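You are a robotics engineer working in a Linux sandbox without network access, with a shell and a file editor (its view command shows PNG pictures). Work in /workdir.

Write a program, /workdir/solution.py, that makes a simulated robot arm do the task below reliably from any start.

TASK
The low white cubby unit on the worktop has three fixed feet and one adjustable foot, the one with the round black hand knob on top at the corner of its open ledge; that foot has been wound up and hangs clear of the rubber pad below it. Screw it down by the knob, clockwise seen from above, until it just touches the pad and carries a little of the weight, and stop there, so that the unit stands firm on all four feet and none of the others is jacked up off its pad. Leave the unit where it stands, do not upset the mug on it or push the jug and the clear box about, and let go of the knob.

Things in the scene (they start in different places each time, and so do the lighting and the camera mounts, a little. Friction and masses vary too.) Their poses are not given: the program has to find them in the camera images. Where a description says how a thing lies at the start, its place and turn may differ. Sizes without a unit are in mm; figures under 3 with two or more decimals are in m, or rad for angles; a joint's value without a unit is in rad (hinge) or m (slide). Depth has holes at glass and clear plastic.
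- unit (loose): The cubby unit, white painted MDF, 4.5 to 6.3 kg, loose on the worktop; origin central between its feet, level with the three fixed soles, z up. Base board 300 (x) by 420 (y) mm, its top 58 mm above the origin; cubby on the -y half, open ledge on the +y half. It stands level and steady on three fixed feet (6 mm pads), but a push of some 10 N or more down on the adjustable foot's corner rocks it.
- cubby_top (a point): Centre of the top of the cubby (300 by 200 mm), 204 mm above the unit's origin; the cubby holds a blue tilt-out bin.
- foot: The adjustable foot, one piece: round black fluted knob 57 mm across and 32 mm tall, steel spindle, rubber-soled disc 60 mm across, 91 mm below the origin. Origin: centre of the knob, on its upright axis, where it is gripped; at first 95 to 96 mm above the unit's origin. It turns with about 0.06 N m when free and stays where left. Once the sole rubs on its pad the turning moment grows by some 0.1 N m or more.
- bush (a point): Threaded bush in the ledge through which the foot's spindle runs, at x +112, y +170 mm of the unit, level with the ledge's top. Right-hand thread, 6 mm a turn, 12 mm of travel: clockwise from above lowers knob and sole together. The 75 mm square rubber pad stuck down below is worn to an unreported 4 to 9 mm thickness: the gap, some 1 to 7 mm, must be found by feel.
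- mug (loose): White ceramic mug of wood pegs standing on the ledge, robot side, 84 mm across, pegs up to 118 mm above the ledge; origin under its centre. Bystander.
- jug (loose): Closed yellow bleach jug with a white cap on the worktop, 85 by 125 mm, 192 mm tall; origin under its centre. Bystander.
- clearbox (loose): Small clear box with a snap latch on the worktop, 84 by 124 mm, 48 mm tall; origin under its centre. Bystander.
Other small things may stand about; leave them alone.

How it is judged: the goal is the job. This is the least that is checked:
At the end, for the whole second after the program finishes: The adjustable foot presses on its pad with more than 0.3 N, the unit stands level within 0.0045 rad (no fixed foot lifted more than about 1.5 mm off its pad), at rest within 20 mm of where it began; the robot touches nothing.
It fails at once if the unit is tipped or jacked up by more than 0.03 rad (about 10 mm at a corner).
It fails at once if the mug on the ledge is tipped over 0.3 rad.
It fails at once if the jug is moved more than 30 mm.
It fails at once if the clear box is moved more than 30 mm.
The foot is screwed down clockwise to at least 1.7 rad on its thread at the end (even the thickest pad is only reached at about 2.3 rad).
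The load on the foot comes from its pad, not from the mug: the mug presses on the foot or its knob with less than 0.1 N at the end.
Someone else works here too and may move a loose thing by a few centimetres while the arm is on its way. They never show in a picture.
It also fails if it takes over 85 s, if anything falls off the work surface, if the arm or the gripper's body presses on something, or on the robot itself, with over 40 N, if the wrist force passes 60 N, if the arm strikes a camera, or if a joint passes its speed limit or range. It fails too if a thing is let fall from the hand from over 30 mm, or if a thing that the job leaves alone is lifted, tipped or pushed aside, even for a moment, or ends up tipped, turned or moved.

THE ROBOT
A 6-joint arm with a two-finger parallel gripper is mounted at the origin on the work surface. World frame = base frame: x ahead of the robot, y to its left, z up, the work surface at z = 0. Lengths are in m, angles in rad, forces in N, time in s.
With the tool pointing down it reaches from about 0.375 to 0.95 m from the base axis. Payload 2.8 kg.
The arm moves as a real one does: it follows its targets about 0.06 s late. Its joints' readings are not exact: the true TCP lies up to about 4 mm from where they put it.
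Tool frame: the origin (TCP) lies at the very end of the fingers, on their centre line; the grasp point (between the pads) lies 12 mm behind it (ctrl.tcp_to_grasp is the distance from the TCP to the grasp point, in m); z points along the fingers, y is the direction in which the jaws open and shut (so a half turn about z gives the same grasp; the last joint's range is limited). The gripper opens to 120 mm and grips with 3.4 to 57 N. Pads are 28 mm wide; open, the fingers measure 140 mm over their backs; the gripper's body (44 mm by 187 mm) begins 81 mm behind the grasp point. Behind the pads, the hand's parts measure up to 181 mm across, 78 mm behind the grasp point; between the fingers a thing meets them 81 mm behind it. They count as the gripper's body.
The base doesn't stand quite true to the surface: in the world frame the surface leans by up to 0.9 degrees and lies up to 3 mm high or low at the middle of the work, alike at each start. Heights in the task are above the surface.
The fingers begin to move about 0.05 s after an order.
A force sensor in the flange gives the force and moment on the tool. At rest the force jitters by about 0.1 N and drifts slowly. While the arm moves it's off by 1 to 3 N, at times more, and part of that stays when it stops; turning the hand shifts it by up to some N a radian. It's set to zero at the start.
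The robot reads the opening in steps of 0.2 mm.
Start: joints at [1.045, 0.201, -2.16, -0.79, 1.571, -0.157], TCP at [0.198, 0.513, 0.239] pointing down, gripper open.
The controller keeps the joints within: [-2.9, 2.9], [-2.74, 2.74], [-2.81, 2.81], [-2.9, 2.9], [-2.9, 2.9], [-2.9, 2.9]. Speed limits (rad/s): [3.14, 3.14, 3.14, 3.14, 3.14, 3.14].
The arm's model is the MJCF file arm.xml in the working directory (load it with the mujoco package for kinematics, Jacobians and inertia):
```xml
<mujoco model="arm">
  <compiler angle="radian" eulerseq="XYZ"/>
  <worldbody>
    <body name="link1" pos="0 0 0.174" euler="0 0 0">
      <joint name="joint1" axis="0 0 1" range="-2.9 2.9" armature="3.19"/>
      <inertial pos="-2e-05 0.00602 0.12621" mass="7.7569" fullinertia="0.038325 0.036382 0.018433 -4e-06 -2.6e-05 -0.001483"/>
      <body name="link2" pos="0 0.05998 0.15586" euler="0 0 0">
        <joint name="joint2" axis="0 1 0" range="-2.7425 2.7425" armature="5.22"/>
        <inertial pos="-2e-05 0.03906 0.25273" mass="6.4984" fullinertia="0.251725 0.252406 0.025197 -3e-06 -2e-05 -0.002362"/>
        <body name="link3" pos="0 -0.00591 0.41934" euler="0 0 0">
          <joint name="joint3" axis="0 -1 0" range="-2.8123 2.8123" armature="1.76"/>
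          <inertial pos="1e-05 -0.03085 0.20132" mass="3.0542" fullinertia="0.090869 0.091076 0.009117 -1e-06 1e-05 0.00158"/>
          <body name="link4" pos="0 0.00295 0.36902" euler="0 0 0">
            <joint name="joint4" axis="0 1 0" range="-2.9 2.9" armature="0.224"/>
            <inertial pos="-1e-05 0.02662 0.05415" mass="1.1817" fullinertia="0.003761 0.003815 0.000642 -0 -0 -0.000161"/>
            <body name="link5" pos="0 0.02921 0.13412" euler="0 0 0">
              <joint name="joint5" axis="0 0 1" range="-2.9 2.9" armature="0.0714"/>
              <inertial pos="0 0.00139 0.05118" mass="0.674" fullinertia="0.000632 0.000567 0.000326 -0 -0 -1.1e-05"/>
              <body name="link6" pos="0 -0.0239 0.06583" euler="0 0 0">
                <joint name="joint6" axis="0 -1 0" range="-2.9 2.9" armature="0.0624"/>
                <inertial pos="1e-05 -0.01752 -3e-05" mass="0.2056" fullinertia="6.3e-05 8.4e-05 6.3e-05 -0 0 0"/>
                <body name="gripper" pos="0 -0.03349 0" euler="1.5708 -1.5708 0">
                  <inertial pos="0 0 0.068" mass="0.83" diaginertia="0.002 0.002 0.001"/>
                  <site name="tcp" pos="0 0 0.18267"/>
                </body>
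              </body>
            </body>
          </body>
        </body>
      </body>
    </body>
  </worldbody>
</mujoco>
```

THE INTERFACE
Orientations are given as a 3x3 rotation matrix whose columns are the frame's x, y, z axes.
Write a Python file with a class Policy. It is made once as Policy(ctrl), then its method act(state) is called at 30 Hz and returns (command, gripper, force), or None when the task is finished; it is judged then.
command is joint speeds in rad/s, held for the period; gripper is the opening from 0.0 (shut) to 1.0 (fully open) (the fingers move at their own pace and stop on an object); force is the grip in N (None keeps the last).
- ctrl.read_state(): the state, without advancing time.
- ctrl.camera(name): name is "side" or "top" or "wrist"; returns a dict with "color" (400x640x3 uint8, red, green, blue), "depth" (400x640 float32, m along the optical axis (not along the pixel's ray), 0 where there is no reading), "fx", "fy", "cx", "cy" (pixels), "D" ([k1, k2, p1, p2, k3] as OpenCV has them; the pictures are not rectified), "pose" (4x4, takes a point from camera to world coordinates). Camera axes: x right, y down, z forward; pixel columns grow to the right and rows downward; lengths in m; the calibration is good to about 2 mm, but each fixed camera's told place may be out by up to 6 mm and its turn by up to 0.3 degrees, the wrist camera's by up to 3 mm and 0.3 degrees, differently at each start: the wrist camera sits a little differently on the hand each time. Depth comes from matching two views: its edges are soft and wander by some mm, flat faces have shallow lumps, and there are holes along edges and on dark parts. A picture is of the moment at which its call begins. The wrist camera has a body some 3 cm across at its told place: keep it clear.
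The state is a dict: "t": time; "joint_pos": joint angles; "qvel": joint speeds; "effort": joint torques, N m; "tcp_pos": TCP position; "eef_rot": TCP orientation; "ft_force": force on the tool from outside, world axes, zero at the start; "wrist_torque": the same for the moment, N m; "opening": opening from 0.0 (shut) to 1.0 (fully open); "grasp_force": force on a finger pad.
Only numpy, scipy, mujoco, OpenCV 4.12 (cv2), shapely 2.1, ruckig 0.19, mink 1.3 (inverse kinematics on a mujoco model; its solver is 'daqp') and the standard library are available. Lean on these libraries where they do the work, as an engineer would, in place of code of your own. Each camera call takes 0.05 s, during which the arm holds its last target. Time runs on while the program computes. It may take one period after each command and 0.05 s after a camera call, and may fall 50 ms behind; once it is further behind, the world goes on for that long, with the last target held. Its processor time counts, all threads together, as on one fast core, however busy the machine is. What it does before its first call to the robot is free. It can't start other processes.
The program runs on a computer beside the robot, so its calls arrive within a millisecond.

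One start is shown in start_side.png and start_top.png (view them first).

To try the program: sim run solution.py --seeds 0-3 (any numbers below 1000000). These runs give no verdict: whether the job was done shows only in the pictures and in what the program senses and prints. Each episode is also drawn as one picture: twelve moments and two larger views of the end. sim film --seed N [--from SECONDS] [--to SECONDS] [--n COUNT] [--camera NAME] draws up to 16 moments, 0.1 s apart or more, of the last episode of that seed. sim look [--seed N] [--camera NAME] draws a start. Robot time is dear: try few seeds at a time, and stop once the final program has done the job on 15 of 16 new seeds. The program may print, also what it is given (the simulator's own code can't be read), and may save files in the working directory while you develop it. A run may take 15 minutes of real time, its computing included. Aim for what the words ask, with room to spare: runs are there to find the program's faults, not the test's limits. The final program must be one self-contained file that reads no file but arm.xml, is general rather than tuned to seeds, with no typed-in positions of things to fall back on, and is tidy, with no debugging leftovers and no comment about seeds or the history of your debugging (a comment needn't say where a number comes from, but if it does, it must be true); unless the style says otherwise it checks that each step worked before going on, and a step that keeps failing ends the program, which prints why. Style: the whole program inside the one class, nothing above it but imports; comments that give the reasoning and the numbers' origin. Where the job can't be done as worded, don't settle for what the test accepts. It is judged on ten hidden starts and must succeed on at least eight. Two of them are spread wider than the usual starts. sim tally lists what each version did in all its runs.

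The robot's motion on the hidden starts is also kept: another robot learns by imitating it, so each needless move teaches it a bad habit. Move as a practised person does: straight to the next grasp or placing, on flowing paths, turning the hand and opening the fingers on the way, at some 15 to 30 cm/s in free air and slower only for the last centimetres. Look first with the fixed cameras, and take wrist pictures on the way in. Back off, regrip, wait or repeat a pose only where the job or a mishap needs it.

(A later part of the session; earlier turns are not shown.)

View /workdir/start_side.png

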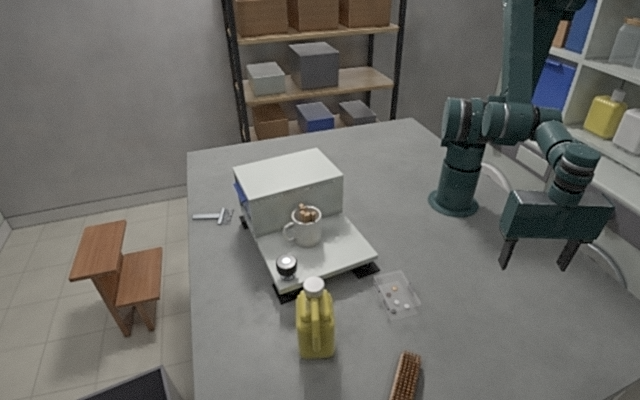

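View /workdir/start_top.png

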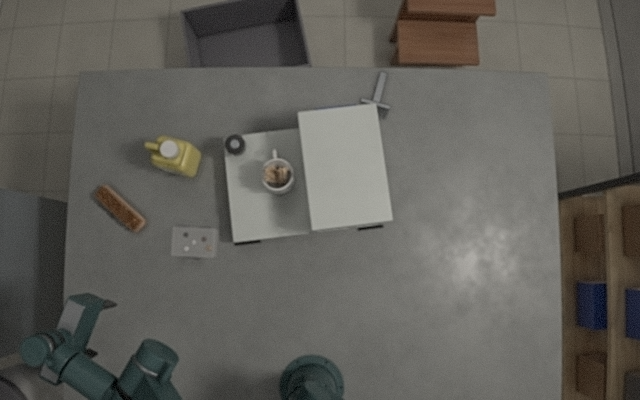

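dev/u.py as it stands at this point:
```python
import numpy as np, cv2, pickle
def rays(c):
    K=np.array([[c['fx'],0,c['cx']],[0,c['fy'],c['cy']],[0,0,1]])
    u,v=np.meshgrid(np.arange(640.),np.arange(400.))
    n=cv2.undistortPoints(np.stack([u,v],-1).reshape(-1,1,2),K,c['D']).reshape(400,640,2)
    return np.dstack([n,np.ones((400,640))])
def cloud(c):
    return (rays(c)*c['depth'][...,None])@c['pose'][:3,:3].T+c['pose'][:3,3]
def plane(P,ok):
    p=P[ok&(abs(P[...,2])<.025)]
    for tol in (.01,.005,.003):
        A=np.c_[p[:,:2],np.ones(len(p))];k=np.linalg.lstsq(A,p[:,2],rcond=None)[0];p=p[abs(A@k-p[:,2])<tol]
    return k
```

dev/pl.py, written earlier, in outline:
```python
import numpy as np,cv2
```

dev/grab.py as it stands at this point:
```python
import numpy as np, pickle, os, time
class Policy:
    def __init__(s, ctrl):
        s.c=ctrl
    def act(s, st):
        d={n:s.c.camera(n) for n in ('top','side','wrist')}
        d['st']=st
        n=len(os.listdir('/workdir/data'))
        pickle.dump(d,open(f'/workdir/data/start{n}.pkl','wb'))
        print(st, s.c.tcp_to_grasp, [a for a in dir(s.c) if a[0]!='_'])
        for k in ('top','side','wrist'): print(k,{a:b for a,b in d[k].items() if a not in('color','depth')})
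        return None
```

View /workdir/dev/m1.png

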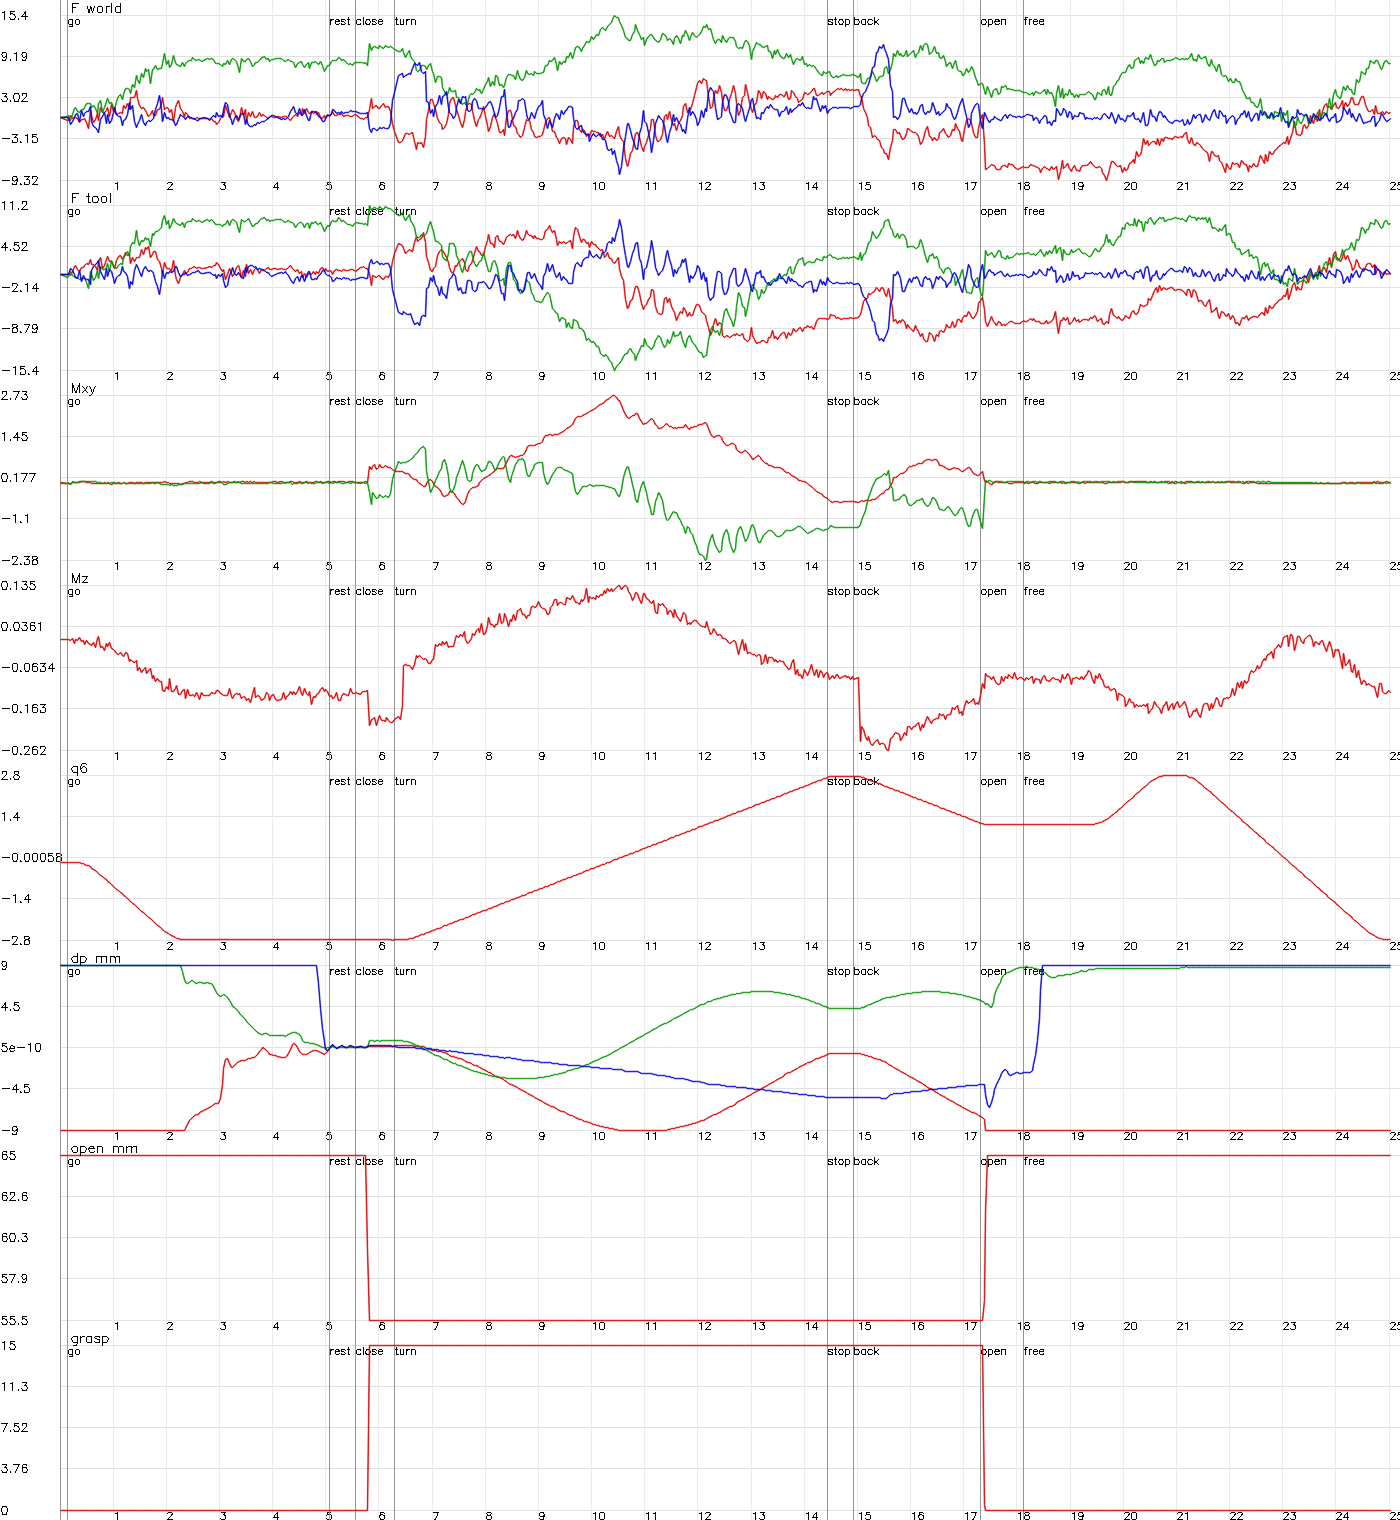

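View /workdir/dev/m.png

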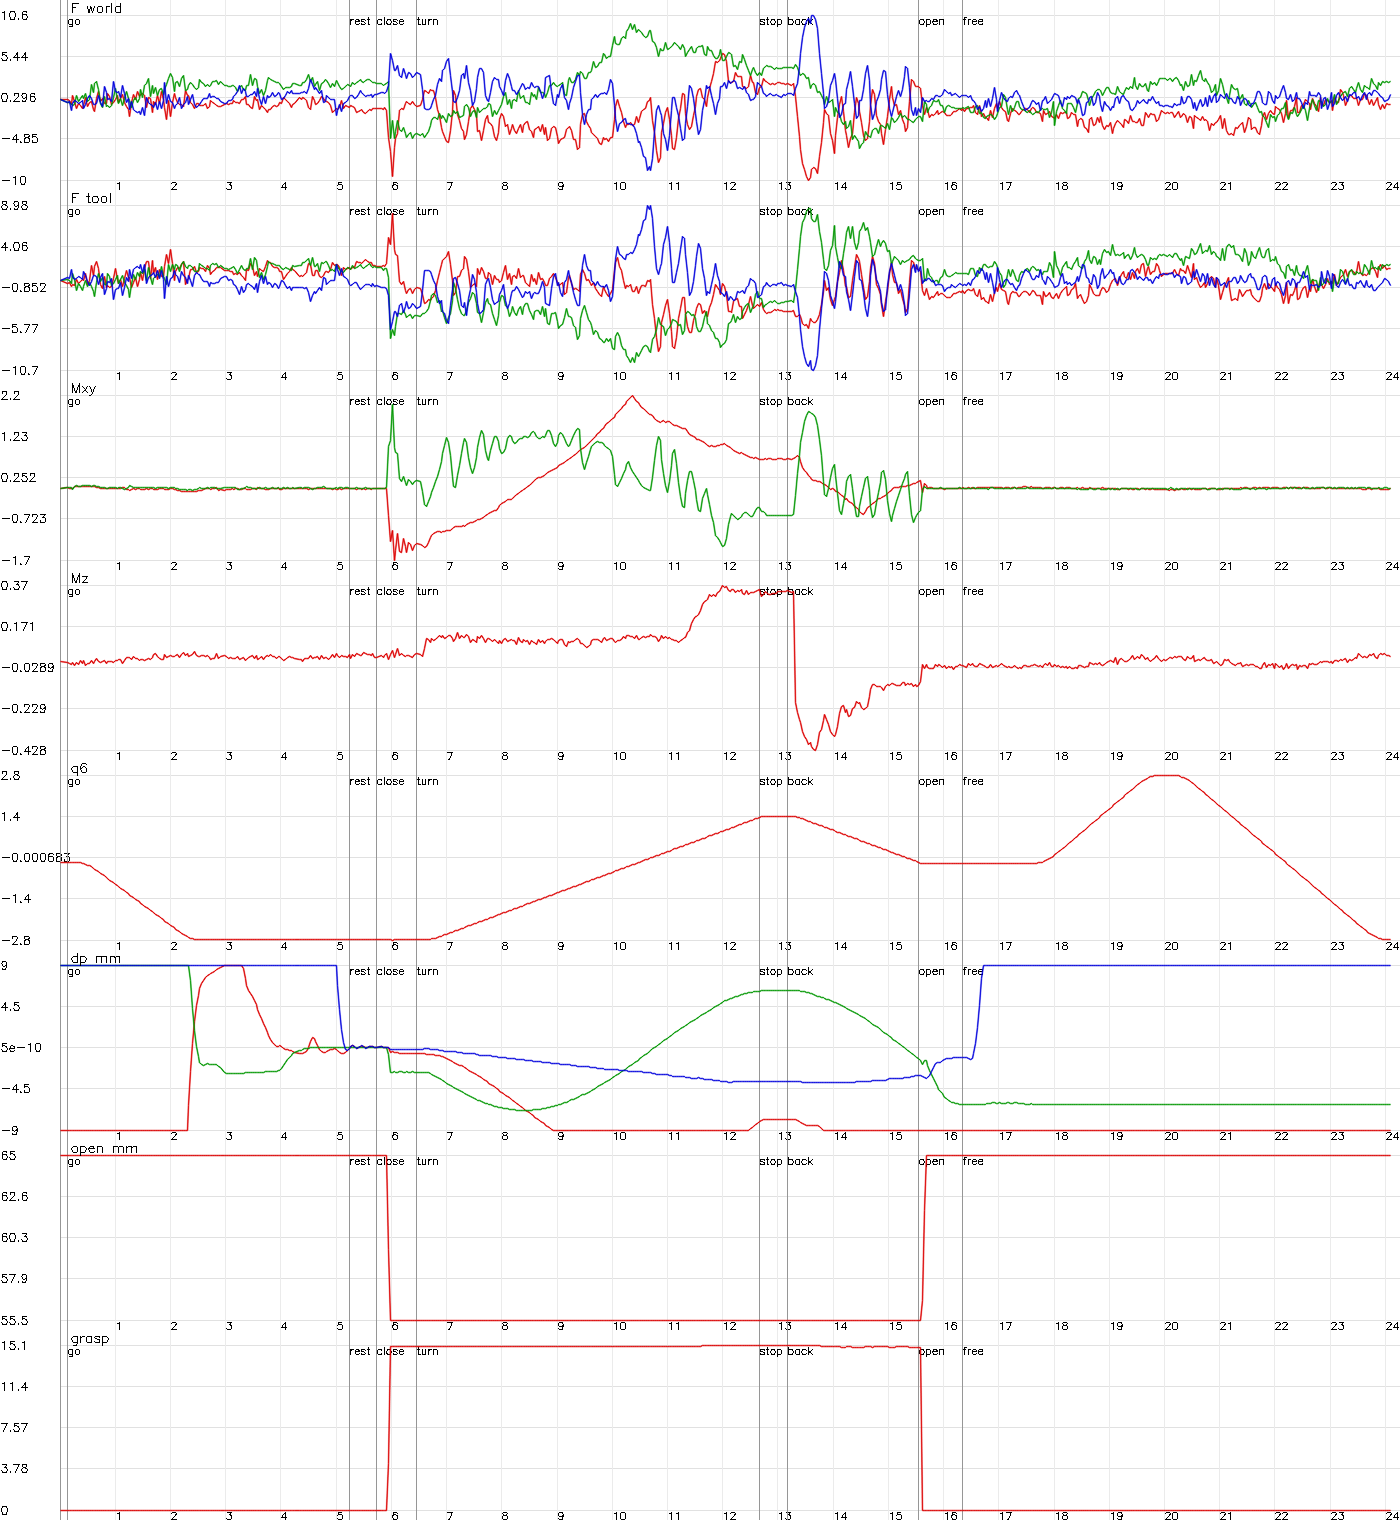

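```bash
cd /workdir; cat > dev/d.py <<'E'
from u import *
from pl import plot
import glob
rows=[];ims=[];hm=[]
def warp(c,pts,T=None):
    T=c['pose'] if T is None else T
    K=np.array([[c['fx'],0,c['cx']],[0,c['fy'],c['cy']],[0,0,1]])
    uv=cv2.projectPoints((pts.reshape(-1,3)-T[:3,3])@T[:3,:3],np.zeros(3),np.zeros(3),K,c['D'])[0].reshape(*pts.shape[:2],2).astype('f4')
    return cv2.remap(c['color'][...,::-1].copy(),uv,None,cv2.INTER_LINEAR)
for f in sorted(glob.glob('data/p[12]_*')):
    log,pics=pickle.load(open(f,'rb'))
    L=[l for l in log if l['ph'] in('go','free')]
    g=lambda k:np.array([l[k] for l in L]);q=g('joint_pos');go=g('ph')=='go'
    W=np.c_[g('ft_force'),g('wrist_torque')]
    for nm,a in(('q6',q[:,5]),('yaw',q[:,5]-q[:,0])):
        A=np.c_[np.ones(len(a)),np.cos(a),np.sin(a)]
        k=np.linalg.lstsq(A,W,rcond=None)[0];k2=np.linalg.lstsq(A[go],W[go],rcond=None)[0]
        print(f,nm,'res',(W-A@k).std(0).round(3),'extrap',abs((W-A@k2)[~go]).max(0).round(3),'amp',np.hypot(k[1],k[2]).round(3))
    w=[(c,s) for n,c,s in pics if n=='wrist' and s['t']>1][:2]
    for c,s in w:
        P=cloud(c);kx=int(f[-8:-4])/1e4;r=np.linalg.norm(P[...,:2]-s['tcp_pos'][:2],axis=2)
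        m=(r<.04)&(abs(P[...,2]-.119)<.005);ce=P[m].mean(0);z=np.median(P[m][:,2])
        x,y=np.meshgrid(np.arange(-40,40,.25),np.arange(-40,40,.25))
        ims.append(warp(c,np.dstack([x/1e3+ce[0],y/1e3+ce[1],0*x+z])))
        v=cv2.applyColorMap(np.clip(P[...,2]/.26*255,0,255).astype('u1'),cv2.COLORMAP_TURBO);v[c['depth']==0]=0;hm.append(v)
c,s=w[0];R=s['eef_rot'];y,z=np.meshgrid(np.arange(20,100,.25),np.arange(-78,2,.25))
fi=cv2.convertScaleAbs(warp(c,np.dstack([0*y+14,y,z])/1e3@R.T+s['tcp_pos']),alpha=2);fi[::40,::2]=255;fi[::2,::40]=255
ims+=[fi,fi*0]
cv2.imwrite('dev/w.png',np.vstack([np.hstack(ims[:4]),np.hstack(ims[4:])]))
cv2.imwrite('dev/m.png',np.vstack([np.hstack(hm[i:i+2]) for i in(0,2,4)]))
E
python dev/d.py
```

View /workdir/dev/w.png

View /workdir/dev/m.png

```text
data/p1_6491.pkl q6 res [0.793 0.697 0.74  0.037 0.035 0.017] extrap [2.438 2.134 1.573 0.136 0.152 0.049] amp [0.508 2.676 0.111 0.151 0.042 0.094]
data/p1_6491.pkl yaw res [0.714 0.659 0.739 0.031 0.029 0.016] extrap [1.726 1.246 1.699 0.1   0.092 0.034] amp [2.871 3.355 0.252 0.182 0.187 0.127]
data/p2_6132.pkl q6 res [0.852 0.78  0.716 0.013 0.015 0.01 ] extrap [6.433 3.557 1.641 0.054 0.036 0.047] amp [4.957 4.355 0.082 0.021 0.027 0.081]
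data/p2_6132.pkl yaw res [0.663 0.618 0.715 0.013 0.016 0.009] extrap [2.641 2.407 1.843 0.102 0.091 0.05 ] amp [4.758 4.794 0.102 0.022 0.025 0.086]
data/p2_6436.pkl q6 res [0.651 0.758 0.739 0.015 0.016 0.009] extrap [3.593 3.73  2.761 0.07  0.079 0.036] amp [1.726 1.645 0.183 0.019 0.017 0.022]
data/p2_6436.pkl yaw res [0.622 0.675 0.742 0.015 0.015 0.008] extrap [2.069 3.99  5.242 0.191 0.123 0.057] amp [1.643 1.813 0.153 0.02  0.019 0.024]
```

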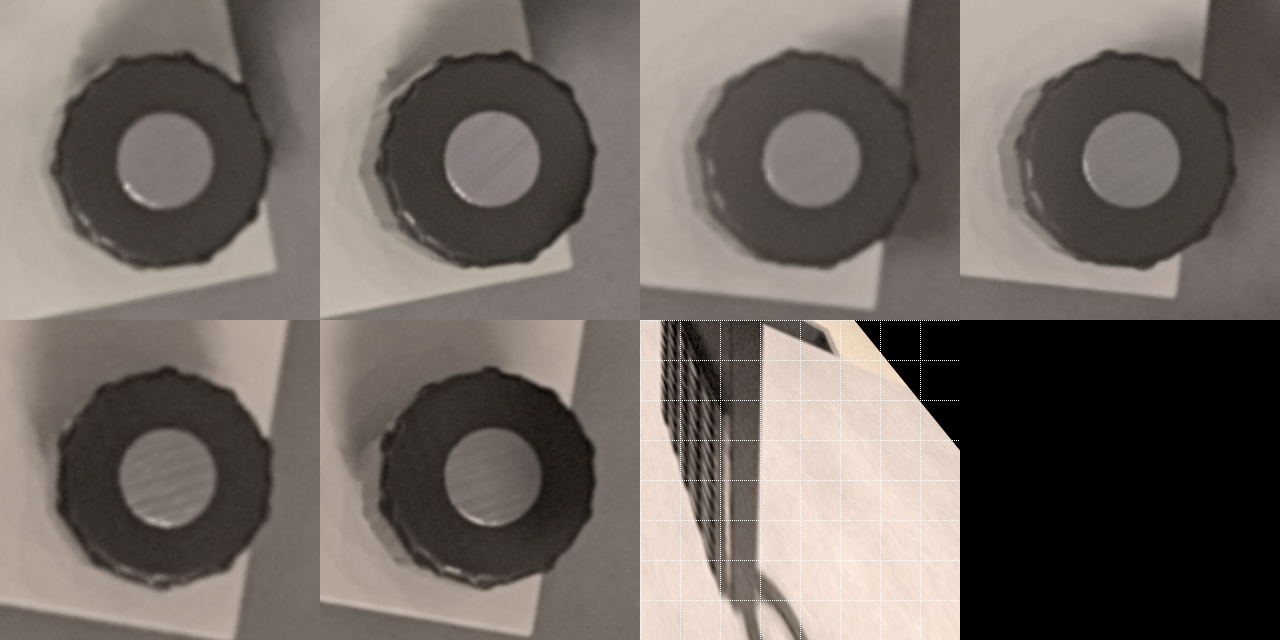

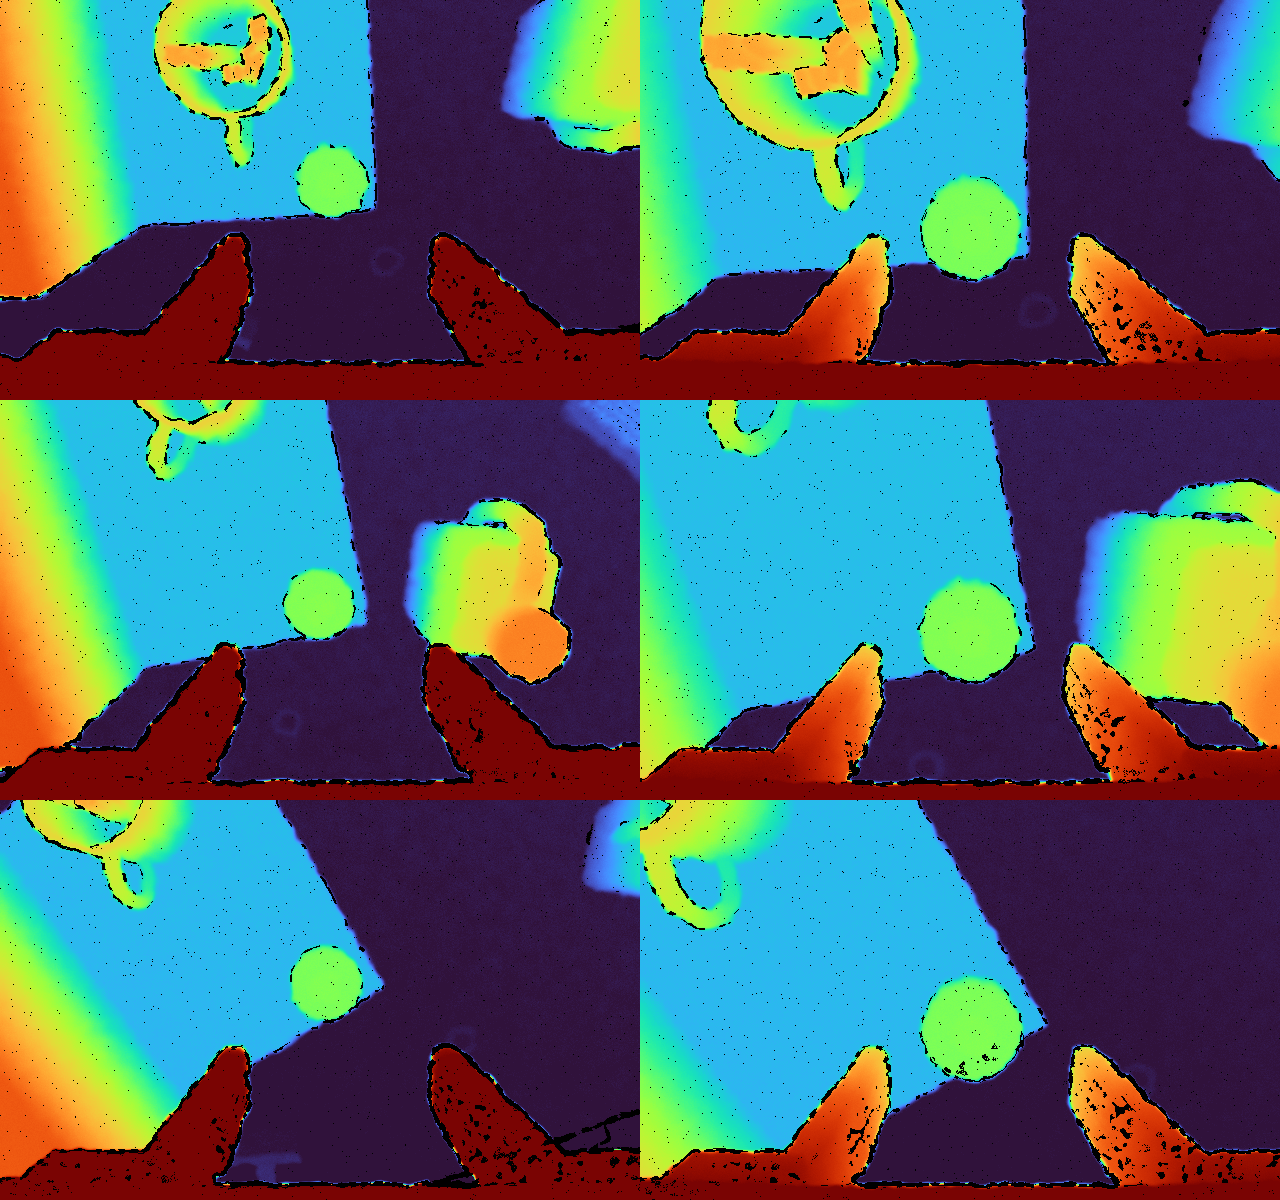

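```bash
cd /workdir; cat > solution.py <<'E'
import cv2
import mujoco
import numpy as np
from ruckig import InputParameter, OutputParameter, Result, Ruckig, Synchronization
from scipy import ndimage


class Policy:
    """Screw the cubby unit's adjustable foot down until it just carries weight.

    The top camera finds the unit, two wrist pictures on the way in centre the hand on the
    knob, and the last joint turns it while the hand sinks with the thread. The sole's touch
    is felt as a rise of the turning moment. The job is written as generators that yield one
    joint-speed command per control period. Units are m, rad, N and s.
    """

    class Failure(Exception):
        """A step could not be done; the message says why."""

    # ---- The robot, from its description.
    DT = 1 / 30
    LAG = 0.055                 # the arm follows its targets about this late
    MAX_OPENING = 0.120
    FINGER_HALF_WIDTH = 0.014
    FINGER_THICKNESS = 0.010    # (140 mm over the backs - 120 mm opening) / 2
    BODY_HALF_SIZE = (0.022, 0.0935)
    BODY_ABOVE_TIP = 0.090      # 12 mm to the grasp point + 78 mm to the hand's first parts
    WRIST_RANGE = 2.78          # of 2.9: leaves room for the creep at the end of a stroke

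    # ---- The unit, from its description. Heights are above the worktop (6 mm pads included).
    CUBBY_HEIGHT = 0.210
    CUBBY_SIZE = (0.200, 0.300)
    LEDGE_HEIGHT = 0.064
    KNOB_HEIGHT = 0.1175        # top face: 6 + 95.5 + 32 / 2 mm
    KNOB_FROM_CUBBY = (0.112, 0.280)    # the bush at (112, 170) less the cubby's centre (0, -110)
    KNOB_RADIUS = 0.0285
    LEAD = 0.006 / (2 * np.pi)  # descent per radian
    MIN_TURN = 0.7              # the smallest gap, 1 mm, takes 1.05 rad: no touch before this
    MAX_TURN = 8.6              # the largest gap, 7 mm, takes 7.3 rad; the rest is reserve
    CAP_RADIUS = 0.012          # steel cap in the knob's top face, measured in wrist pictures

    # ---- The approach.
    SPEED = 0.22                # per axis, so up to 0.3 m/s on a diagonal
    WRIST_SPEED = 1.8
    HOVER = 0.12                # fingertips this far over the knob clear the cubby, jug and pegs
    GRIP_DEPTH = 0.013          # shallow, so that the hand's body stays above the mug's pegs
    CLEAR_OPENING = 0.071       # 7 mm of air on each side of the knob
    CLEARANCE = 0.004           # kept between the hand and anything seen around the knob
    TRIES = 4

    # ---- The turning.
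    GRIP_FORCE = 15.0           # held over 0.4 N m in trials, twice what the job needs
    TURN_SPEED = 0.8
    CREEP_SPEED = 0.12
    # In trials the moment rose by about 0.25 N m over 0.2 to 0.4 rad after the touch and then
    # levelled off, as it must once a fixed foot lifts. Reacting to this much, which is below
    # the 0.1 N m promised and several times the noise, stops the knob part way up that ramp.
    TOUCH_MOMENT = 0.065
    RAMP_TURN = 0.45            # the latest turning may lie on the ramp: not used as baseline

    def __init__(self, ctrl):
        self.ctrl = ctrl
        self.model = mujoco.MjModel.from_xml_path("arm.xml")
        self.data = mujoco.MjData(self.model)
        self.tcp = self.model.site("tcp").id

        # The path is planned in (x, y, z, last joint). Height runs on its own clock, so that
        # the descent can start while the sideways motion is still dying away.
        self.planner, self.plan, self.planned = Ruckig(4, self.DT), InputParameter(4), OutputParameter(4)
        self.plan.max_velocity = [self.SPEED] * 3 + [self.WRIST_SPEED]
        self.plan.max_acceleration = [0.6, 0.6, 0.5, 4.0]
        self.plan.max_jerk = [4.0, 4.0, 3.0, 25.0]
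        together = Synchronization.Time
        self.plan.per_dof_synchronization = [together, together, Synchronization.No, together]

        self.state = None
        self.opening = self.MAX_OPENING
        self.q_ref = None                   # joint reference, and its recent history (t, joints)
        self.history = []
        self.up = np.array([0.0, 0.0, 1.0])  # worktop normal = axis of the spindle
        self.camera_shift = np.zeros(3)     # true less told place of the wrist camera, tool axes
        self.knob = None                    # centre of the knob's top face
        self.obstacles = np.empty((0, 3))
        self.arc = (-self.WRIST_RANGE, self.WRIST_RANGE)   # free range of the last joint
        self.turned = 0.0                   # how far the knob has been screwed down
        self.free_samples = []              # (yaw terms, loads) with nothing in the hand
        self.turn_samples = []              # (yaw terms, turning moment, turned) while turning
        self.job = self.run()

    def act(self, state):
        self.state = state
        speeds = next(self.job, None)
        if speeds is None:
            return None
        return speeds, self.opening / self.MAX_OPENING, self.GRIP_FORCE

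    # ------------------------------------------------------------------ the job

    def run(self):
        self.q_ref = np.array(self.state["joint_pos"])
        self.restart_path(self.kinematics(self.q_ref)[0])
        try:
            self.find_unit()
            yield from self.pause(self.DT)      # a period of its own keeps each picture on time
            self.calibrate_wrist_camera()
            yield from self.take_knob()
            while not (yield from self.stroke()):
                if self.turned > self.MAX_TURN - 0.1:
                    raise self.Failure(f"no touch felt in {self.turned:.1f} rad of turning")
                yield from self.regrip()
            print(f"Foot on its pad after {self.turned:.2f} rad "
                  f"({1000 * self.turned * self.LEAD:.1f} mm).")
        except self.Failure as failure:
            print(f"Stopped: {failure}.")
        yield from self.leave()

    def take_knob(self):
        """Reach the knob and grip it; start again from above if that goes wrong."""
        for _ in range(self.TRIES):
            try:
                yield from self.approach()
                yield from self.grip()
                return
            except self.Failure as failure:
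                print(f"Approach broken off: {failure}.")
                yield from self.release()
                here = self.path_point()
                yield from self.move([*here[:2], self.over_knob(self.HOVER)[2], here[3]],
                                     until=lambda: self.height_over_knob() > self.HOVER - 0.02)
        raise self.Failure(f"the knob was not gripped in {self.TRIES} tries")

    def approach(self):
        """One sweep over the bystanders and down round the knob, with two pictures on the way."""
        # First picture from above, where it shows all that the turning hand could meet.
        yield from self.move(self.over_knob(self.HOVER), until=lambda: self.off_axis() < 0.05)
        self.obstacles = np.empty((0, 3))
        self.look_at_knob()
        self.opening = self.CLEAR_OPENING
        yield from self.move(self.over_knob(self.HOVER), until=lambda: (
            self.off_axis() < 0.05 and abs(self.path_point()[3] - self.arc[0]) < 0.5))

        # Second picture as late as still lets the hand stop short of the knob, since someone
        # may have moved things in the meantime.
        yield from self.move(self.over_knob(-self.GRIP_DEPTH),
                             until=lambda: self.height_over_knob() < 0.065)
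        knob, wrist = self.knob, self.arc[0]
        self.look_at_knob()
        if np.linalg.norm(self.knob - knob) > 0.012 or abs(self.arc[0] - wrist) > 0.2:
            raise self.Failure("things have moved")

        # 8 N is well above the sensor's error in motion and below what rocks the unit.
        def blocked():
            return self.loads()[2] > 8.0

        yield from self.move(self.over_knob(-self.GRIP_DEPTH), until=blocked)
        if blocked():
            raise self.Failure("the fingers landed on something")

    def grip(self):
        """Shut the fingers and check that it is the knob they hold."""
        self.opening = 0.0
        for _ in range(round(1.0 / self.DT)):
            yield self.follow(self.path_point(), feedback=False)
            if self.state["grasp_force"] > 0.8 * self.GRIP_FORCE:
                break
        if not self.holding():
            raise self.Failure("the fingers did not shut on the knob")

    def stroke(self):
        """Turn clockwise to the end of the free arc; True if the sole touched on the way."""
        point = self.path_point()
        end = min(self.arc[1], point[3] + self.MAX_TURN - self.turned)
        bias = self.fit_bias(self.free_samples)
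        begun, speed, rises, creep = self.turned, 0.0, [], None
        try:
            while creep is not None or point[3] < end:
                terms, loads = self.yaw_terms(), self.loads()
                force = self.force_on_fingers(loads - terms @ bias)
                if np.linalg.norm(force) > 25.0 or not self.holding():
                    raise self.Failure("the grip on the knob jammed or was lost")

                # The first 0.1 rad only takes up the play, and shows too small a moment.
                if self.turned - begun > 0.1:
                    self.turn_samples.append((terms, loads[5], self.turned))
                rises.append(self.moment_rise(terms, loads[5], force[2]))

                # A rise is believed only if it lasts through 0.2 s of creeping.
                if creep is not None:
                    creep.append(rises[-1])
                    if len(creep) == 6:
                        if np.mean(creep) > self.TOUCH_MOMENT:
                            return True
                        creep = None
                elif np.mean(rises[-2:]) > self.TOUCH_MOMENT:
                    creep = []

                if creep is not None:
                    speed = self.CREEP_SPEED
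                else:                           # ease in and out at 3 rad/s^2
                    braking = np.sqrt(2 * 3.0 * max(end - point[3], 0.0))
                    speed = min(speed + 3.0 * self.DT, self.TURN_SPEED, braking)
                self.turned += speed * self.DT
                self.knob = self.knob - self.up * self.LEAD * speed * self.DT
                point[:3] += (self.give_way(force) - self.up * self.LEAD * speed) * self.DT
                point[3] += speed * self.DT
                yield self.follow(point, feedback=False)
            return False
        finally:
            self.restart_path(point[:3])

    def regrip(self):
        """Let go, wind the wrist back no further than the largest gap could need, and grip."""
        yield from self.release()
        wrist = max(self.arc[0], self.arc[1] - (self.MAX_TURN - self.turned))
        yield from self.move([*self.over_knob(-self.GRIP_DEPTH)[:3], wrist])
        yield from self.grip()

    def release(self):
        """Open the fingers until they are clear of the knob."""
        if self.opening >= self.CLEAR_OPENING:
            return
        self.opening = self.CLEAR_OPENING
        for _ in range(round(1.0 / self.DT)):
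            yield self.follow(self.path_point(), feedback=False)
            if self.state["opening"] * self.MAX_OPENING > self.CLEAR_OPENING - 0.004:
                return
        raise self.Failure("the fingers did not open")

    def leave(self):
        """Let go and lift the fingers straight off the knob."""
        try:
            yield from self.release()
        except self.Failure as failure:
            print(f"Stopped: {failure}.")
            return
        if self.knob is not None:
            goal = self.path_point()
            goal[2] = max(goal[2], self.knob[2] + 0.05)
            yield from self.move(goal)

    # ------------------------------------------------------------------ feeling

    def holding(self):
        width = self.state["opening"] * self.MAX_OPENING
        return (abs(width - 2 * self.KNOB_RADIUS) < 0.005
                and self.state["grasp_force"] > 0.5 * self.GRIP_FORCE)

    def loads(self):
        """Force, and moment about world x, y and the hand's axis (resisting clockwise > 0)."""
        moment = self.state["wrist_torque"]
        return np.r_[self.state["ft_force"], moment[:2], -moment @ self.state["eef_rot"][:, 2]]

    def yaw_terms(self):
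        """The sensor's offset turns with the hand, so it is linear in (1, cos yaw, sin yaw)."""
        return np.r_[1.0, self.state["eef_rot"][:2, 0]]

    @staticmethod
    def fit_bias(samples):
        """Fit loads to yaw terms; a weak pull towards zero keeps the fit tame in unseen yaws."""
        terms, loads = (np.array(column) for column in zip(*samples))
        return np.linalg.solve(terms.T @ terms + 0.05 * np.eye(terms.shape[1]), terms.T @ loads)

    def force_on_fingers(self, loads):
        """Force from the knob. Sideways it is taken from the bending moment at the flange,
        which in trials drifted much less with the hand's turning than the force did."""
        lever = self.model.site_pos[self.tcp][2] - self.GRIP_DEPTH / 2
        return np.array([-loads[4] / lever, loads[3] / lever, loads[2]])

    @staticmethod
    def give_way(force):
        """Hand velocity that lets the knob lead. It aims at a 1 N pull, since a push could rock
        the sole on to its pad early, and ignores 1.5 N sideways, the estimate's own error.
        The gain is half of one at which the arm was seen to ring."""
        sideways = force[:2] - np.clip(force[:2], -1.5, 1.5)
        return np.clip(0.0006 * np.r_[sideways, force[2] + 1.0], -0.005, 0.005)

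    def moment_rise(self, terms, moment, push):
        """How far the turning moment exceeds that of the free-running thread at this yaw."""
        settled = [sample for sample in self.turn_samples if sample[2] < self.turned - self.RAMP_TURN]
        if self.turned < self.MIN_TURN or not settled:
            return 0.0
        # One fit over the empty hand and the free turning; a fourth term is the thread's friction.
        rows = [(np.r_[t, 0.0], loads[5]) for t, loads in self.free_samples]
        rows += [(np.r_[t, 1.0], m) for t, m, _ in settled]
        fit = self.fit_bias(rows)
        drift = np.mean([m - t @ fit for t, m in rows[-min(len(settled), 20):]])
        # What the hand presses on the pad is gone once it lets go, so it must not count: about
        # 0.01 N m per newton (rubber on rubber at 2/3 of the sole's radius, shared with the feet).
        return moment - np.r_[terms, 1.0] @ fit - drift - 0.01 * max(push - 2.0, 0.0)

    # ------------------------------------------------------------------ seeing

    def find_unit(self):
        """Find the worktop's plane, the cubby and from them the knob in the top picture."""
        points, valid = self.point_cloud(self.ctrl.camera("top"))
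        table = points[valid & (np.abs(points[..., 2]) < 0.03)]
        if len(table) < 1000:
            raise self.Failure("the worktop is not in the top picture")
        for tolerance in (0.01, 0.005, 0.003):
            design = np.c_[table[:, :2], np.ones(len(table))]
            plane = np.linalg.lstsq(design, table[:, 2], rcond=None)[0]
            table = table[np.abs(design @ plane - table[:, 2]) < tolerance]
        self.up = np.r_[-plane[:2], 1.0] / np.hypot(1.0, np.linalg.norm(plane[:2]))
        heights = points[..., 2] - points[..., :2] @ plane[:2] - plane[2]

        def largest_face(height):
            labels, count = ndimage.label(valid & (np.abs(heights - height) < 0.008))
            if count == 0:
                raise self.Failure("the unit is not in the top picture")
            return points[labels == 1 + np.argmax(np.bincount(labels.ravel())[1:])][:, :2]

        centre, size, degrees = cv2.minAreaRect(largest_face(self.CUBBY_HEIGHT).astype(np.float32))
        if np.abs(np.sort(size) - self.CUBBY_SIZE).max() > 0.04:
            raise self.Failure("nothing in the top picture has the cubby's size")
        # The unit's y axis runs along the cubby's short side, towards the ledge.
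        angle = np.radians(degrees + (90.0 if size[0] > size[1] else 0.0))
        y_axis = np.array([np.cos(angle), np.sin(angle)])
        y_axis *= np.sign(y_axis @ (largest_face(self.LEDGE_HEIGHT).mean(axis=0) - centre))
        x_axis = np.array([y_axis[1], -y_axis[0]])
        xy = centre + self.KNOB_FROM_CUBBY[0] * x_axis + self.KNOB_FROM_CUBBY[1] * y_axis
        self.knob = np.r_[xy, xy @ plane[:2] + plane[2] + self.KNOB_HEIGHT]

    def calibrate_wrist_camera(self):
        """Find where the wrist camera really sits, from where it sees the two fingertips.

        Its told place is up to 3 mm out. Gripping that far off the knob's axis would make the
        hand drag the knob round a circle, with side forces of some 10 N on the unit.
        """
        picture = self.ctrl.camera("wrist")
        state = self.ctrl.read_state()
        tip, axes = state["tcp_pos"], state["eef_rot"]
        half_opening = state["opening"] * self.MAX_OPENING / 2
        step, reach = 0.0002, 30                # 0.2 mm cells, searched 6 mm each way
        cells = np.arange(-90, 91) * step
        seen = []
        for side in (-1, 1):
            # View of the fingertip's plane about the pad's corner: the dark finger lies towards
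            # greater rows and columns. Its end face and its pad give one edge each.
            corner = np.array([self.FINGER_HALF_WIDTH, side * half_opening])
            x, y = np.meshgrid(corner[0] - cells, corner[1] + side * cells, indexing="ij")
            view = self.resample(picture, tip + np.dstack([x, y]) @ axes[:, :2].T)
            down, across = np.gradient(-ndimage.gaussian_filter(np.log(view + 10.0), 1.5))
            end_edge = np.roll(ndimage.uniform_filter1d(down, 25, axis=1), -25, axis=1)
            pad_edge = np.roll(ndimage.uniform_filter1d(across, 40, axis=0), -35, axis=0)
            window = (slice(90 - reach, 91 + reach),) * 2
            score = (np.clip(end_edge, 0, None) * np.clip(pad_edge, 0, None))[window]
            row, column = np.array(np.unravel_index(np.argmax(score), score.shape)) - reach
            seen.append(corner + step * np.array([-row, side * column]))

        # The fingers' apparent spread gives the camera's height, their middle its place.
        told = axes.T @ (picture["pose"][:3, 3] - tip)
        scale = (seen[1][1] - seen[0][1]) / (2 * half_opening + 0.001)
        middle = np.mean(seen, axis=0)
        shift = np.r_[[self.FINGER_HALF_WIDTH, 0.0] - told[:2] - (middle - told[:2]) / scale,
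                      -told[2] * (1 - 1 / scale)]
        if np.abs(shift).max() < 0.0055 and abs(seen[0][0] - seen[1][0]) < 0.0015:
            self.camera_shift = shift
        else:
            print("Fingertips not made out: going by the wrist camera's told place.")

    def look_at_knob(self):
        """Take a wrist picture; update the knob's place, the obstacles and the free arc."""
        tip, axes = self.state["tcp_pos"], self.state["eef_rot"]
        picture = dict(self.ctrl.camera("wrist"))
        picture["pose"] = np.array(picture["pose"])
        picture["pose"][:3, 3] += axes @ self.camera_shift
        points, valid = self.point_cloud(picture)

        # Drop the hand itself, and the smeared points along steps in depth.
        in_tool = (points - tip) @ axes
        hand = valid & (np.abs(in_tool[..., 0]) < 0.03) & (in_tool[..., 2] < 0.008)
        valid &= ~ndimage.binary_dilation(hand, iterations=3)
        depth = np.where(valid, picture["depth"][::2, ::2], np.nan)
        valid &= ~(np.hypot(*np.gradient(depth)) > 0.008)
        points = points[valid]

        self.knob = self.centre_on_cap(picture, self.find_disc(points))
        self.obstacles = np.vstack([self.obstacles, self.tall_things(points)])
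        self.arc = self.free_arc()

    def find_disc(self, points):
        """The knob's top: a level disc at its known height over the ledge, near where expected."""
        cell, reach = 0.003, 33                 # 10 cm each way: the unit may have been moved
        near = points - self.knob
        near = near[np.abs(near[:, :2]).max(axis=1) < cell * reach]
        rise = self.KNOB_HEIGHT - self.LEDGE_HEIGHT
        ledge = near[np.abs(near[:, 2] + rise) < 0.025, 2]
        if len(ledge) < 200:
            raise self.Failure("the ledge is not in the wrist picture")
        band = near[np.abs(near[:, 2] - np.median(ledge) - rise) < 0.007]
        grid = np.zeros((2 * reach + 1,) * 2, np.float32)
        grid[tuple(np.rint(band[:, :2] / cell).astype(int).T + reach)] = 1.0
        # Walls crossing the band leave only thin lines in the grid; the knob fills a disc.
        disc = cv2.getStructuringElement(cv2.MORPH_ELLIPSE, (19, 19)).astype(np.float32)
        filled = cv2.filter2D(grid, -1, disc / disc.sum(), borderType=cv2.BORDER_CONSTANT)
        if filled.max() < 0.45:
            raise self.Failure("the knob is not in the wrist picture")
        xy = (np.array(np.unravel_index(np.argmax(filled), filled.shape)) - reach) * cell
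        top = band[np.linalg.norm(band[:, :2] - xy, axis=1) < 0.022]
        return self.knob + np.r_[xy, np.median(top[:, 2])]

    def centre_on_cap(self, picture, knob):
        """Refine the centre on the bright cap, whose outline is far sharper than any depth edge."""
        step = 0.00025
        cells = np.arange(-104, 105) * step
        x, y = np.meshgrid(cells, cells, indexing="ij")
        view = self.resample(picture, knob + np.dstack([x, y, np.zeros_like(x)]))
        radius = np.hypot(x, y)[40:-40, 40:-40]     # leaves 10 mm each way to search
        cap = np.clip((self.CAP_RADIUS - radius) / 0.001 + 0.5, 0.0, 1.0).astype(np.float32)
        _, match, _, (column, row) = cv2.minMaxLoc(cv2.matchTemplate(view, cap, cv2.TM_CCOEFF_NORMED))
        if match < 0.5:
            print("Knob's cap not made out: going by depth alone.")
            return knob
        return knob + step * np.array([row - 40, column - 40, 0.0])

    def tall_things(self, points):
        """Those points, other than the knob's, that the turning hand might reach."""
        distance = np.linalg.norm(points[:, :2] - self.knob[:2], axis=1)
        return points[(distance > self.KNOB_RADIUS + 0.007) & (distance < 0.11)
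                      & (points[:, 2] > self.lowest_tip() - self.CLEARANCE)]

    def lowest_tip(self):
        """Height of the fingertips once the largest gap, 7 mm, has been closed."""
        return self.knob[2] - self.GRIP_DEPTH - 0.007

    def free_arc(self):
        """The longest range of the last joint over which the lowered hand meets nothing."""
        wrists = np.linspace(-self.WRIST_RANGE, self.WRIST_RANGE, 57)
        joints = self.solve(self.over_knob(-self.GRIP_DEPTH))
        offsets = self.obstacles[:, :2] - self.knob[:2]
        high = self.obstacles[:, 2] > self.lowest_tip() + self.BODY_ABOVE_TIP - self.CLEARANCE
        fingers = (self.FINGER_HALF_WIDTH, self.CLEAR_OPENING / 2 + self.FINGER_THICKNESS)
        half_size = np.where(high[:, None], self.BODY_HALF_SIZE, fingers) + self.CLEARANCE
        free = []
        for wrist in wrists:
            axes = self.kinematics(np.r_[joints[:5], wrist])[1]
            inside = np.all(np.abs(offsets @ axes[:2, :2]) < half_size, axis=1)
            free.append(inside.sum() < 5)       # a stray point or two is noise
        runs = [wrists[run] for run, in ndimage.find_objects(ndimage.label(free)[0])]
        longest = max((np.ptp(run) for run in runs), default=0.0)
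        if longest < 0.6:
            raise self.Failure("there is no room to turn the hand about the knob")
        # Arcs repeat every half turn: of those about as long, take the nearest.
        run = min((run for run in runs if np.ptp(run) > longest - 0.25),
                  key=lambda run: abs(run[0] - self.arc[0]))
        return run[0], run[-1]

    @staticmethod
    def intrinsics(picture):
        matrix = np.array([[picture["fx"], 0, picture["cx"]], [0, picture["fy"], picture["cy"]], [0, 0, 1]])
        return matrix, np.asarray(picture["D"], float)

    def point_cloud(self, picture):
        """World points of every second pixel, and which of them have a depth reading."""
        depth = picture["depth"][::2, ::2]
        rows, columns = 2.0 * np.indices(depth.shape)
        rays = cv2.undistortPoints(np.dstack([columns, rows]).reshape(-1, 1, 2), *self.intrinsics(picture))
        local = np.dstack([rays.reshape(*depth.shape, 2), np.ones(depth.shape)]) * depth[..., None]
        return local @ picture["pose"][:3, :3].T + picture["pose"][:3, 3], depth > 0

    def resample(self, picture, grid):
        """Brightness of the picture at a grid of world points."""
        local = (grid - picture["pose"][:3, 3]) @ picture["pose"][:3, :3]
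        matrix, distortion = self.intrinsics(picture)
        pixels = cv2.projectPoints(local.reshape(-1, 3), np.zeros(3), np.zeros(3), matrix, distortion)[0]
        grey = cv2.cvtColor(picture["color"], cv2.COLOR_RGB2GRAY).astype(np.float32)
        return cv2.remap(grey, pixels.reshape(*grid.shape[:2], 2).astype(np.float32), None, cv2.INTER_LINEAR)

    # ------------------------------------------------------------------ moving

    def over_knob(self, height):
        """Path point on the knob's axis, with the wrist wound back for a full stroke."""
        return np.r_[self.knob + height * self.up, self.arc[0]]

    def path_point(self):
        return np.array(self.plan.current_position)

    def off_axis(self):
        return np.linalg.norm(self.path_point()[:2] - self.knob[:2])

    def height_over_knob(self):
        return self.path_point()[2] - self.knob[2]

    def restart_path(self, position):
        self.plan.current_position = [*position, self.q_ref[5]]
        self.plan.current_velocity = self.plan.current_acceleration = [0.0] * 4

    def move(self, goal, until=lambda: False):
        """Head for the goal with an empty hand. Ending early on `until` keeps the velocity, so
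        the next move blends in. The sensor's offset is learnt on the way."""
        self.plan.target_position = list(goal)
        result = Result.Working
        while result == Result.Working and not until():
            self.free_samples.append((self.yaw_terms(), self.loads()))
            result = self.planner.update(self.plan, self.planned)
            self.planned.pass_to_input(self.plan)
            yield self.follow(self.path_point(), feedback=True)

    def pause(self, duration):
        for _ in range(round(duration / self.DT)):
            yield np.zeros(6)

    def follow(self, point, feedback):
        """Joint speeds that reach the path point in one period. In free air the readings are fed
        back, to take out sag and friction; on the knob that would only fight the thread."""
        state = self.ctrl.read_state()
        goal = self.solve(point)
        speeds = (goal - self.q_ref) / self.DT
        self.history = self.history[-10:] + [(state["t"], self.q_ref), (state["t"] + 0.99 * self.DT, goal)]
        if feedback:
            times, joints = zip(*self.history)
            due = [np.interp(state["t"] - self.LAG, times, joint) for joint in np.transpose(joints)]
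            speeds += 3.0 * (due - state["joint_pos"])
        self.q_ref = goal
        return np.clip(speeds, -2.5, 2.5)       # the limit is 3.14 rad/s

    def kinematics(self, joints):
        self.data.qpos[:] = joints
        mujoco.mj_kinematics(self.model, self.data)
        mujoco.mj_comPos(self.model, self.data)
        return self.data.site_xpos[self.tcp].copy(), self.data.site_xmat[self.tcp].reshape(3, 3).copy()

    def solve(self, point):
        """Joints for a path point, the hand along the spindle: Newton steps on the first five."""
        joints = np.r_[self.q_ref[:5], point[3]]
        jacobian = np.zeros((6, 6))
        for _ in range(3):
            position, axes = self.kinematics(joints)
            mujoco.mj_jacSite(self.model, self.data, jacobian[:3], jacobian[3:], self.tcp)
            # Only a tenth of the tilt per step, so that the start's slight tilt fades gently.
            tilt = 0.1 * np.cross(axes[:, 2], -self.up)
            rows = np.vstack([jacobian[:3], axes[:, :2].T @ jacobian[3:]])[:, :5]
            joints[:5] += np.linalg.solve(rows, np.r_[point[:3] - position, axes[:, :2].T @ tilt])
        return joints
E
cat > dev/mk.py <<'E'
# builds a logging copy of the solution
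import sys
s=open('/workdir/solution.py').read().replace('class Policy:','class Base:')
s+='''

import pickle,time
class Policy(Base):
    def __init__(s,ctrl):
        s.log=[];s.pics=[];s.rise=0;s.notes=[];outer=s
        class C:
            def camera(_,n):
                c=ctrl.camera(n);outer.pics.append((n,c,outer.state));return c
            def read_state(_): return ctrl.read_state()
        super().__init__(C())
    def moment_rise(s,*a):
        s.rise=super().moment_rise(*a);return s.rise
    def give_way(s,f):
        s.f=f;return Base.give_way(f)
    def look_at_knob(s):
        k=s.knob;t=time.process_time()
        super().look_at_knob()
        o=s.obstacles-s.knob;r=np.hypot(o[:,0],o[:,1]);hi=o[:,2]>.066
        print('look t=%.2f'%s.state['t'],'d',((s.knob-k)*1e3).round(1),'arc',np.round(s.arc,2),'near %.0f tall %.0f'%(1e3*np.sort(np.r_[r,[1]*5])[4],1e3*np.sort(np.r_[r[hi],[1]*5])[4]),'cpu %.3f'%(time.process_time()-t))
    def act(s,st):
        s.rise=0;s.f=np.zeros(3);t=time.process_time()
        r=super().act(st)
        g=s.job;ph=[]
        while g is not None and g.gi_frame is not None: ph.append(g.gi_code.co_name);g=g.gi_yieldfrom
        ph=[p for p in ph if p not in('move','run','take_knob')]
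        if r is None:
            name='/workdir/data/r_%d_%d.pkl'%(s.pics[0][1]['pose'][0,3]*1e5,time.time()%1e5)
            pickle.dump((s.log,s.pics),open(name,'wb'));s.summary();print(name);return None
        s.log.append(dict(st,ph=ph[-1] if ph else '',v=r[0],rise=s.rise,f=s.f,ref=s.path_point(),knob=s.knob,turned=s.turned,cpu=time.process_time()-t))
        return r
    def summary(s):
        L=[l for l in s.log if l['ph']=='stroke']
        print('shift',(s.camera_shift*1e3).round(1),'dts',[round(b['t']-a['t'],3) for a,b in zip(s.log,s.log[1:]) if b['t']-a['t']>.04])
        if len(L)<30: return
        g=lambda k:np.array([l[k] for l in L]);f=g('f');r=g('rise');tu=g('turned')
        fr=(tu>.7)&(tu<tu[-1]-.45);r2=(r[1:]+r[:-1])/2
        print('Fz %.1f..%.1f lat %.1f endFz %.1f | free rise sd %.3f max %.3f | end rise %.3f'%(f[:,2].min(),f[:,2].max(),np.hypot(f[:,0],f[:,1]).max(),f[-5:,2].mean(),r[fr].std(),r2[fr[1:]].max() if fr.any() else 0,r[-3:].mean()))
        m=(tu>.2)&(tu<5.5);R=g('eef_rot')[m];p=g('tcp_pos')[m]
        A=np.concatenate([np.tile(np.eye(2),(len(R),1,1)),-R[:,:2,:2]],2).reshape(-1,4)
        k=np.linalg.lstsq(A,p[:,:2].ravel(),rcond=None)[0]
        print('knob in tool',(k[2:]*1e3).round(2),'axis-seen',((k[:2]-L[0]['knob'][:2])*1e3).round(2),'tcp-knob at grip',((L[0]['tcp_pos']-L[0]['knob'])*1e3).round(1),'descent err %.2f'%(1e3*(L[0]['tcp_pos'][2]-L[-1]['tcp_pos'][2]-tu[-1]*s.LEAD)))
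'''
if len(sys.argv)>1: s+=open(sys.argv[1]).read()
open('/workdir/dev/logged.py','w').write(s)
E
cat > dev/v.py <<'E'
from pl import *
import sys,pickle
log,pics=pickle.load(open(sys.argv[1],'rb'))
g=lambda k:np.array([l[k] for l in log]);t=g('t')
marks=[(l['t'],l['ph']) for a,l in zip([{'ph':0}]+log,log) if a['ph']!=l['ph']]
p=g('tcp_pos');k=[l for l in log if l['ph']=='grip'][0]['knob']
plot([('F',g('ft_force')),('f est',g('f')),('Mz',g('wrist_torque')[:,2]),('rise',g('rise')),('q6',g('joint_pos')[:,5]),('tcp-knob',np.clip((p-k+[0,0,.013])*1e3,-8,8)),('vel',np.gradient(p,t,axis=0)),('open',g('opening')*120)],t,'dev/m.png',marks=marks)
E
cat > dev/e.py <<'E'
import sys,pickle,glob,time,numpy as np;sys.path.insert(0,'/workdir')
from solution import Policy
S=[]
for f in sorted(glob.glob('data/start*')):
    d=pickle.load(open(f,'rb'))
    class C:
        def camera(s,n):return d[n]
        def read_state(s):return d['st']
    p=Policy(C());t=time.process_time();p.find_unit();t1=time.process_time();p.calibrate_wrist_camera();print(p.knob.round(3),(p.camera_shift*1e3).round(2),t1-t,time.process_time()-t1);S.append(p.camera_shift)
print(np.mean(S,0)*1e3,np.std(S,0)*1e3)
E
python dev/e.py
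```

```text
[ 0.639 -0.128  0.112] [ 0.58 -1.23  2.91] 0.02327744899999984 0.032316730000000016
[0.643 0.067 0.117] [ 1.23 -1.01  1.6 ] 0.020496239999999943 0.03159790299999998
[0.629 0.04  0.126] [-1.09 -0.53  3.16] 0.018421690000000046 0.03205377399999998
[0.678 0.152 0.119] [-1.51 -0.41 -0.27] 0.017766199999999843 0.0322937350000001
[0.606 0.242 0.123] [0.36 1.69 2.38] 0.01994071799999997 0.04266974300000004
[0.66  0.139 0.119] [-3.06 -1.15  0.8 ] 0.019949111000000075 0.04161777199999994
[0.617 0.125 0.129] [-0.76 -1.26  4.19] 0.020024857000000118 0.042833300999999935
[ 0.642 -0.12   0.12 ] [-0.9   0.34  2.91] 0.01928604200000006 0.041151281999999956
[-0.64208937 -0.44624546  2.21012032] [1.26974676 0.95507879 1.33863861]
```

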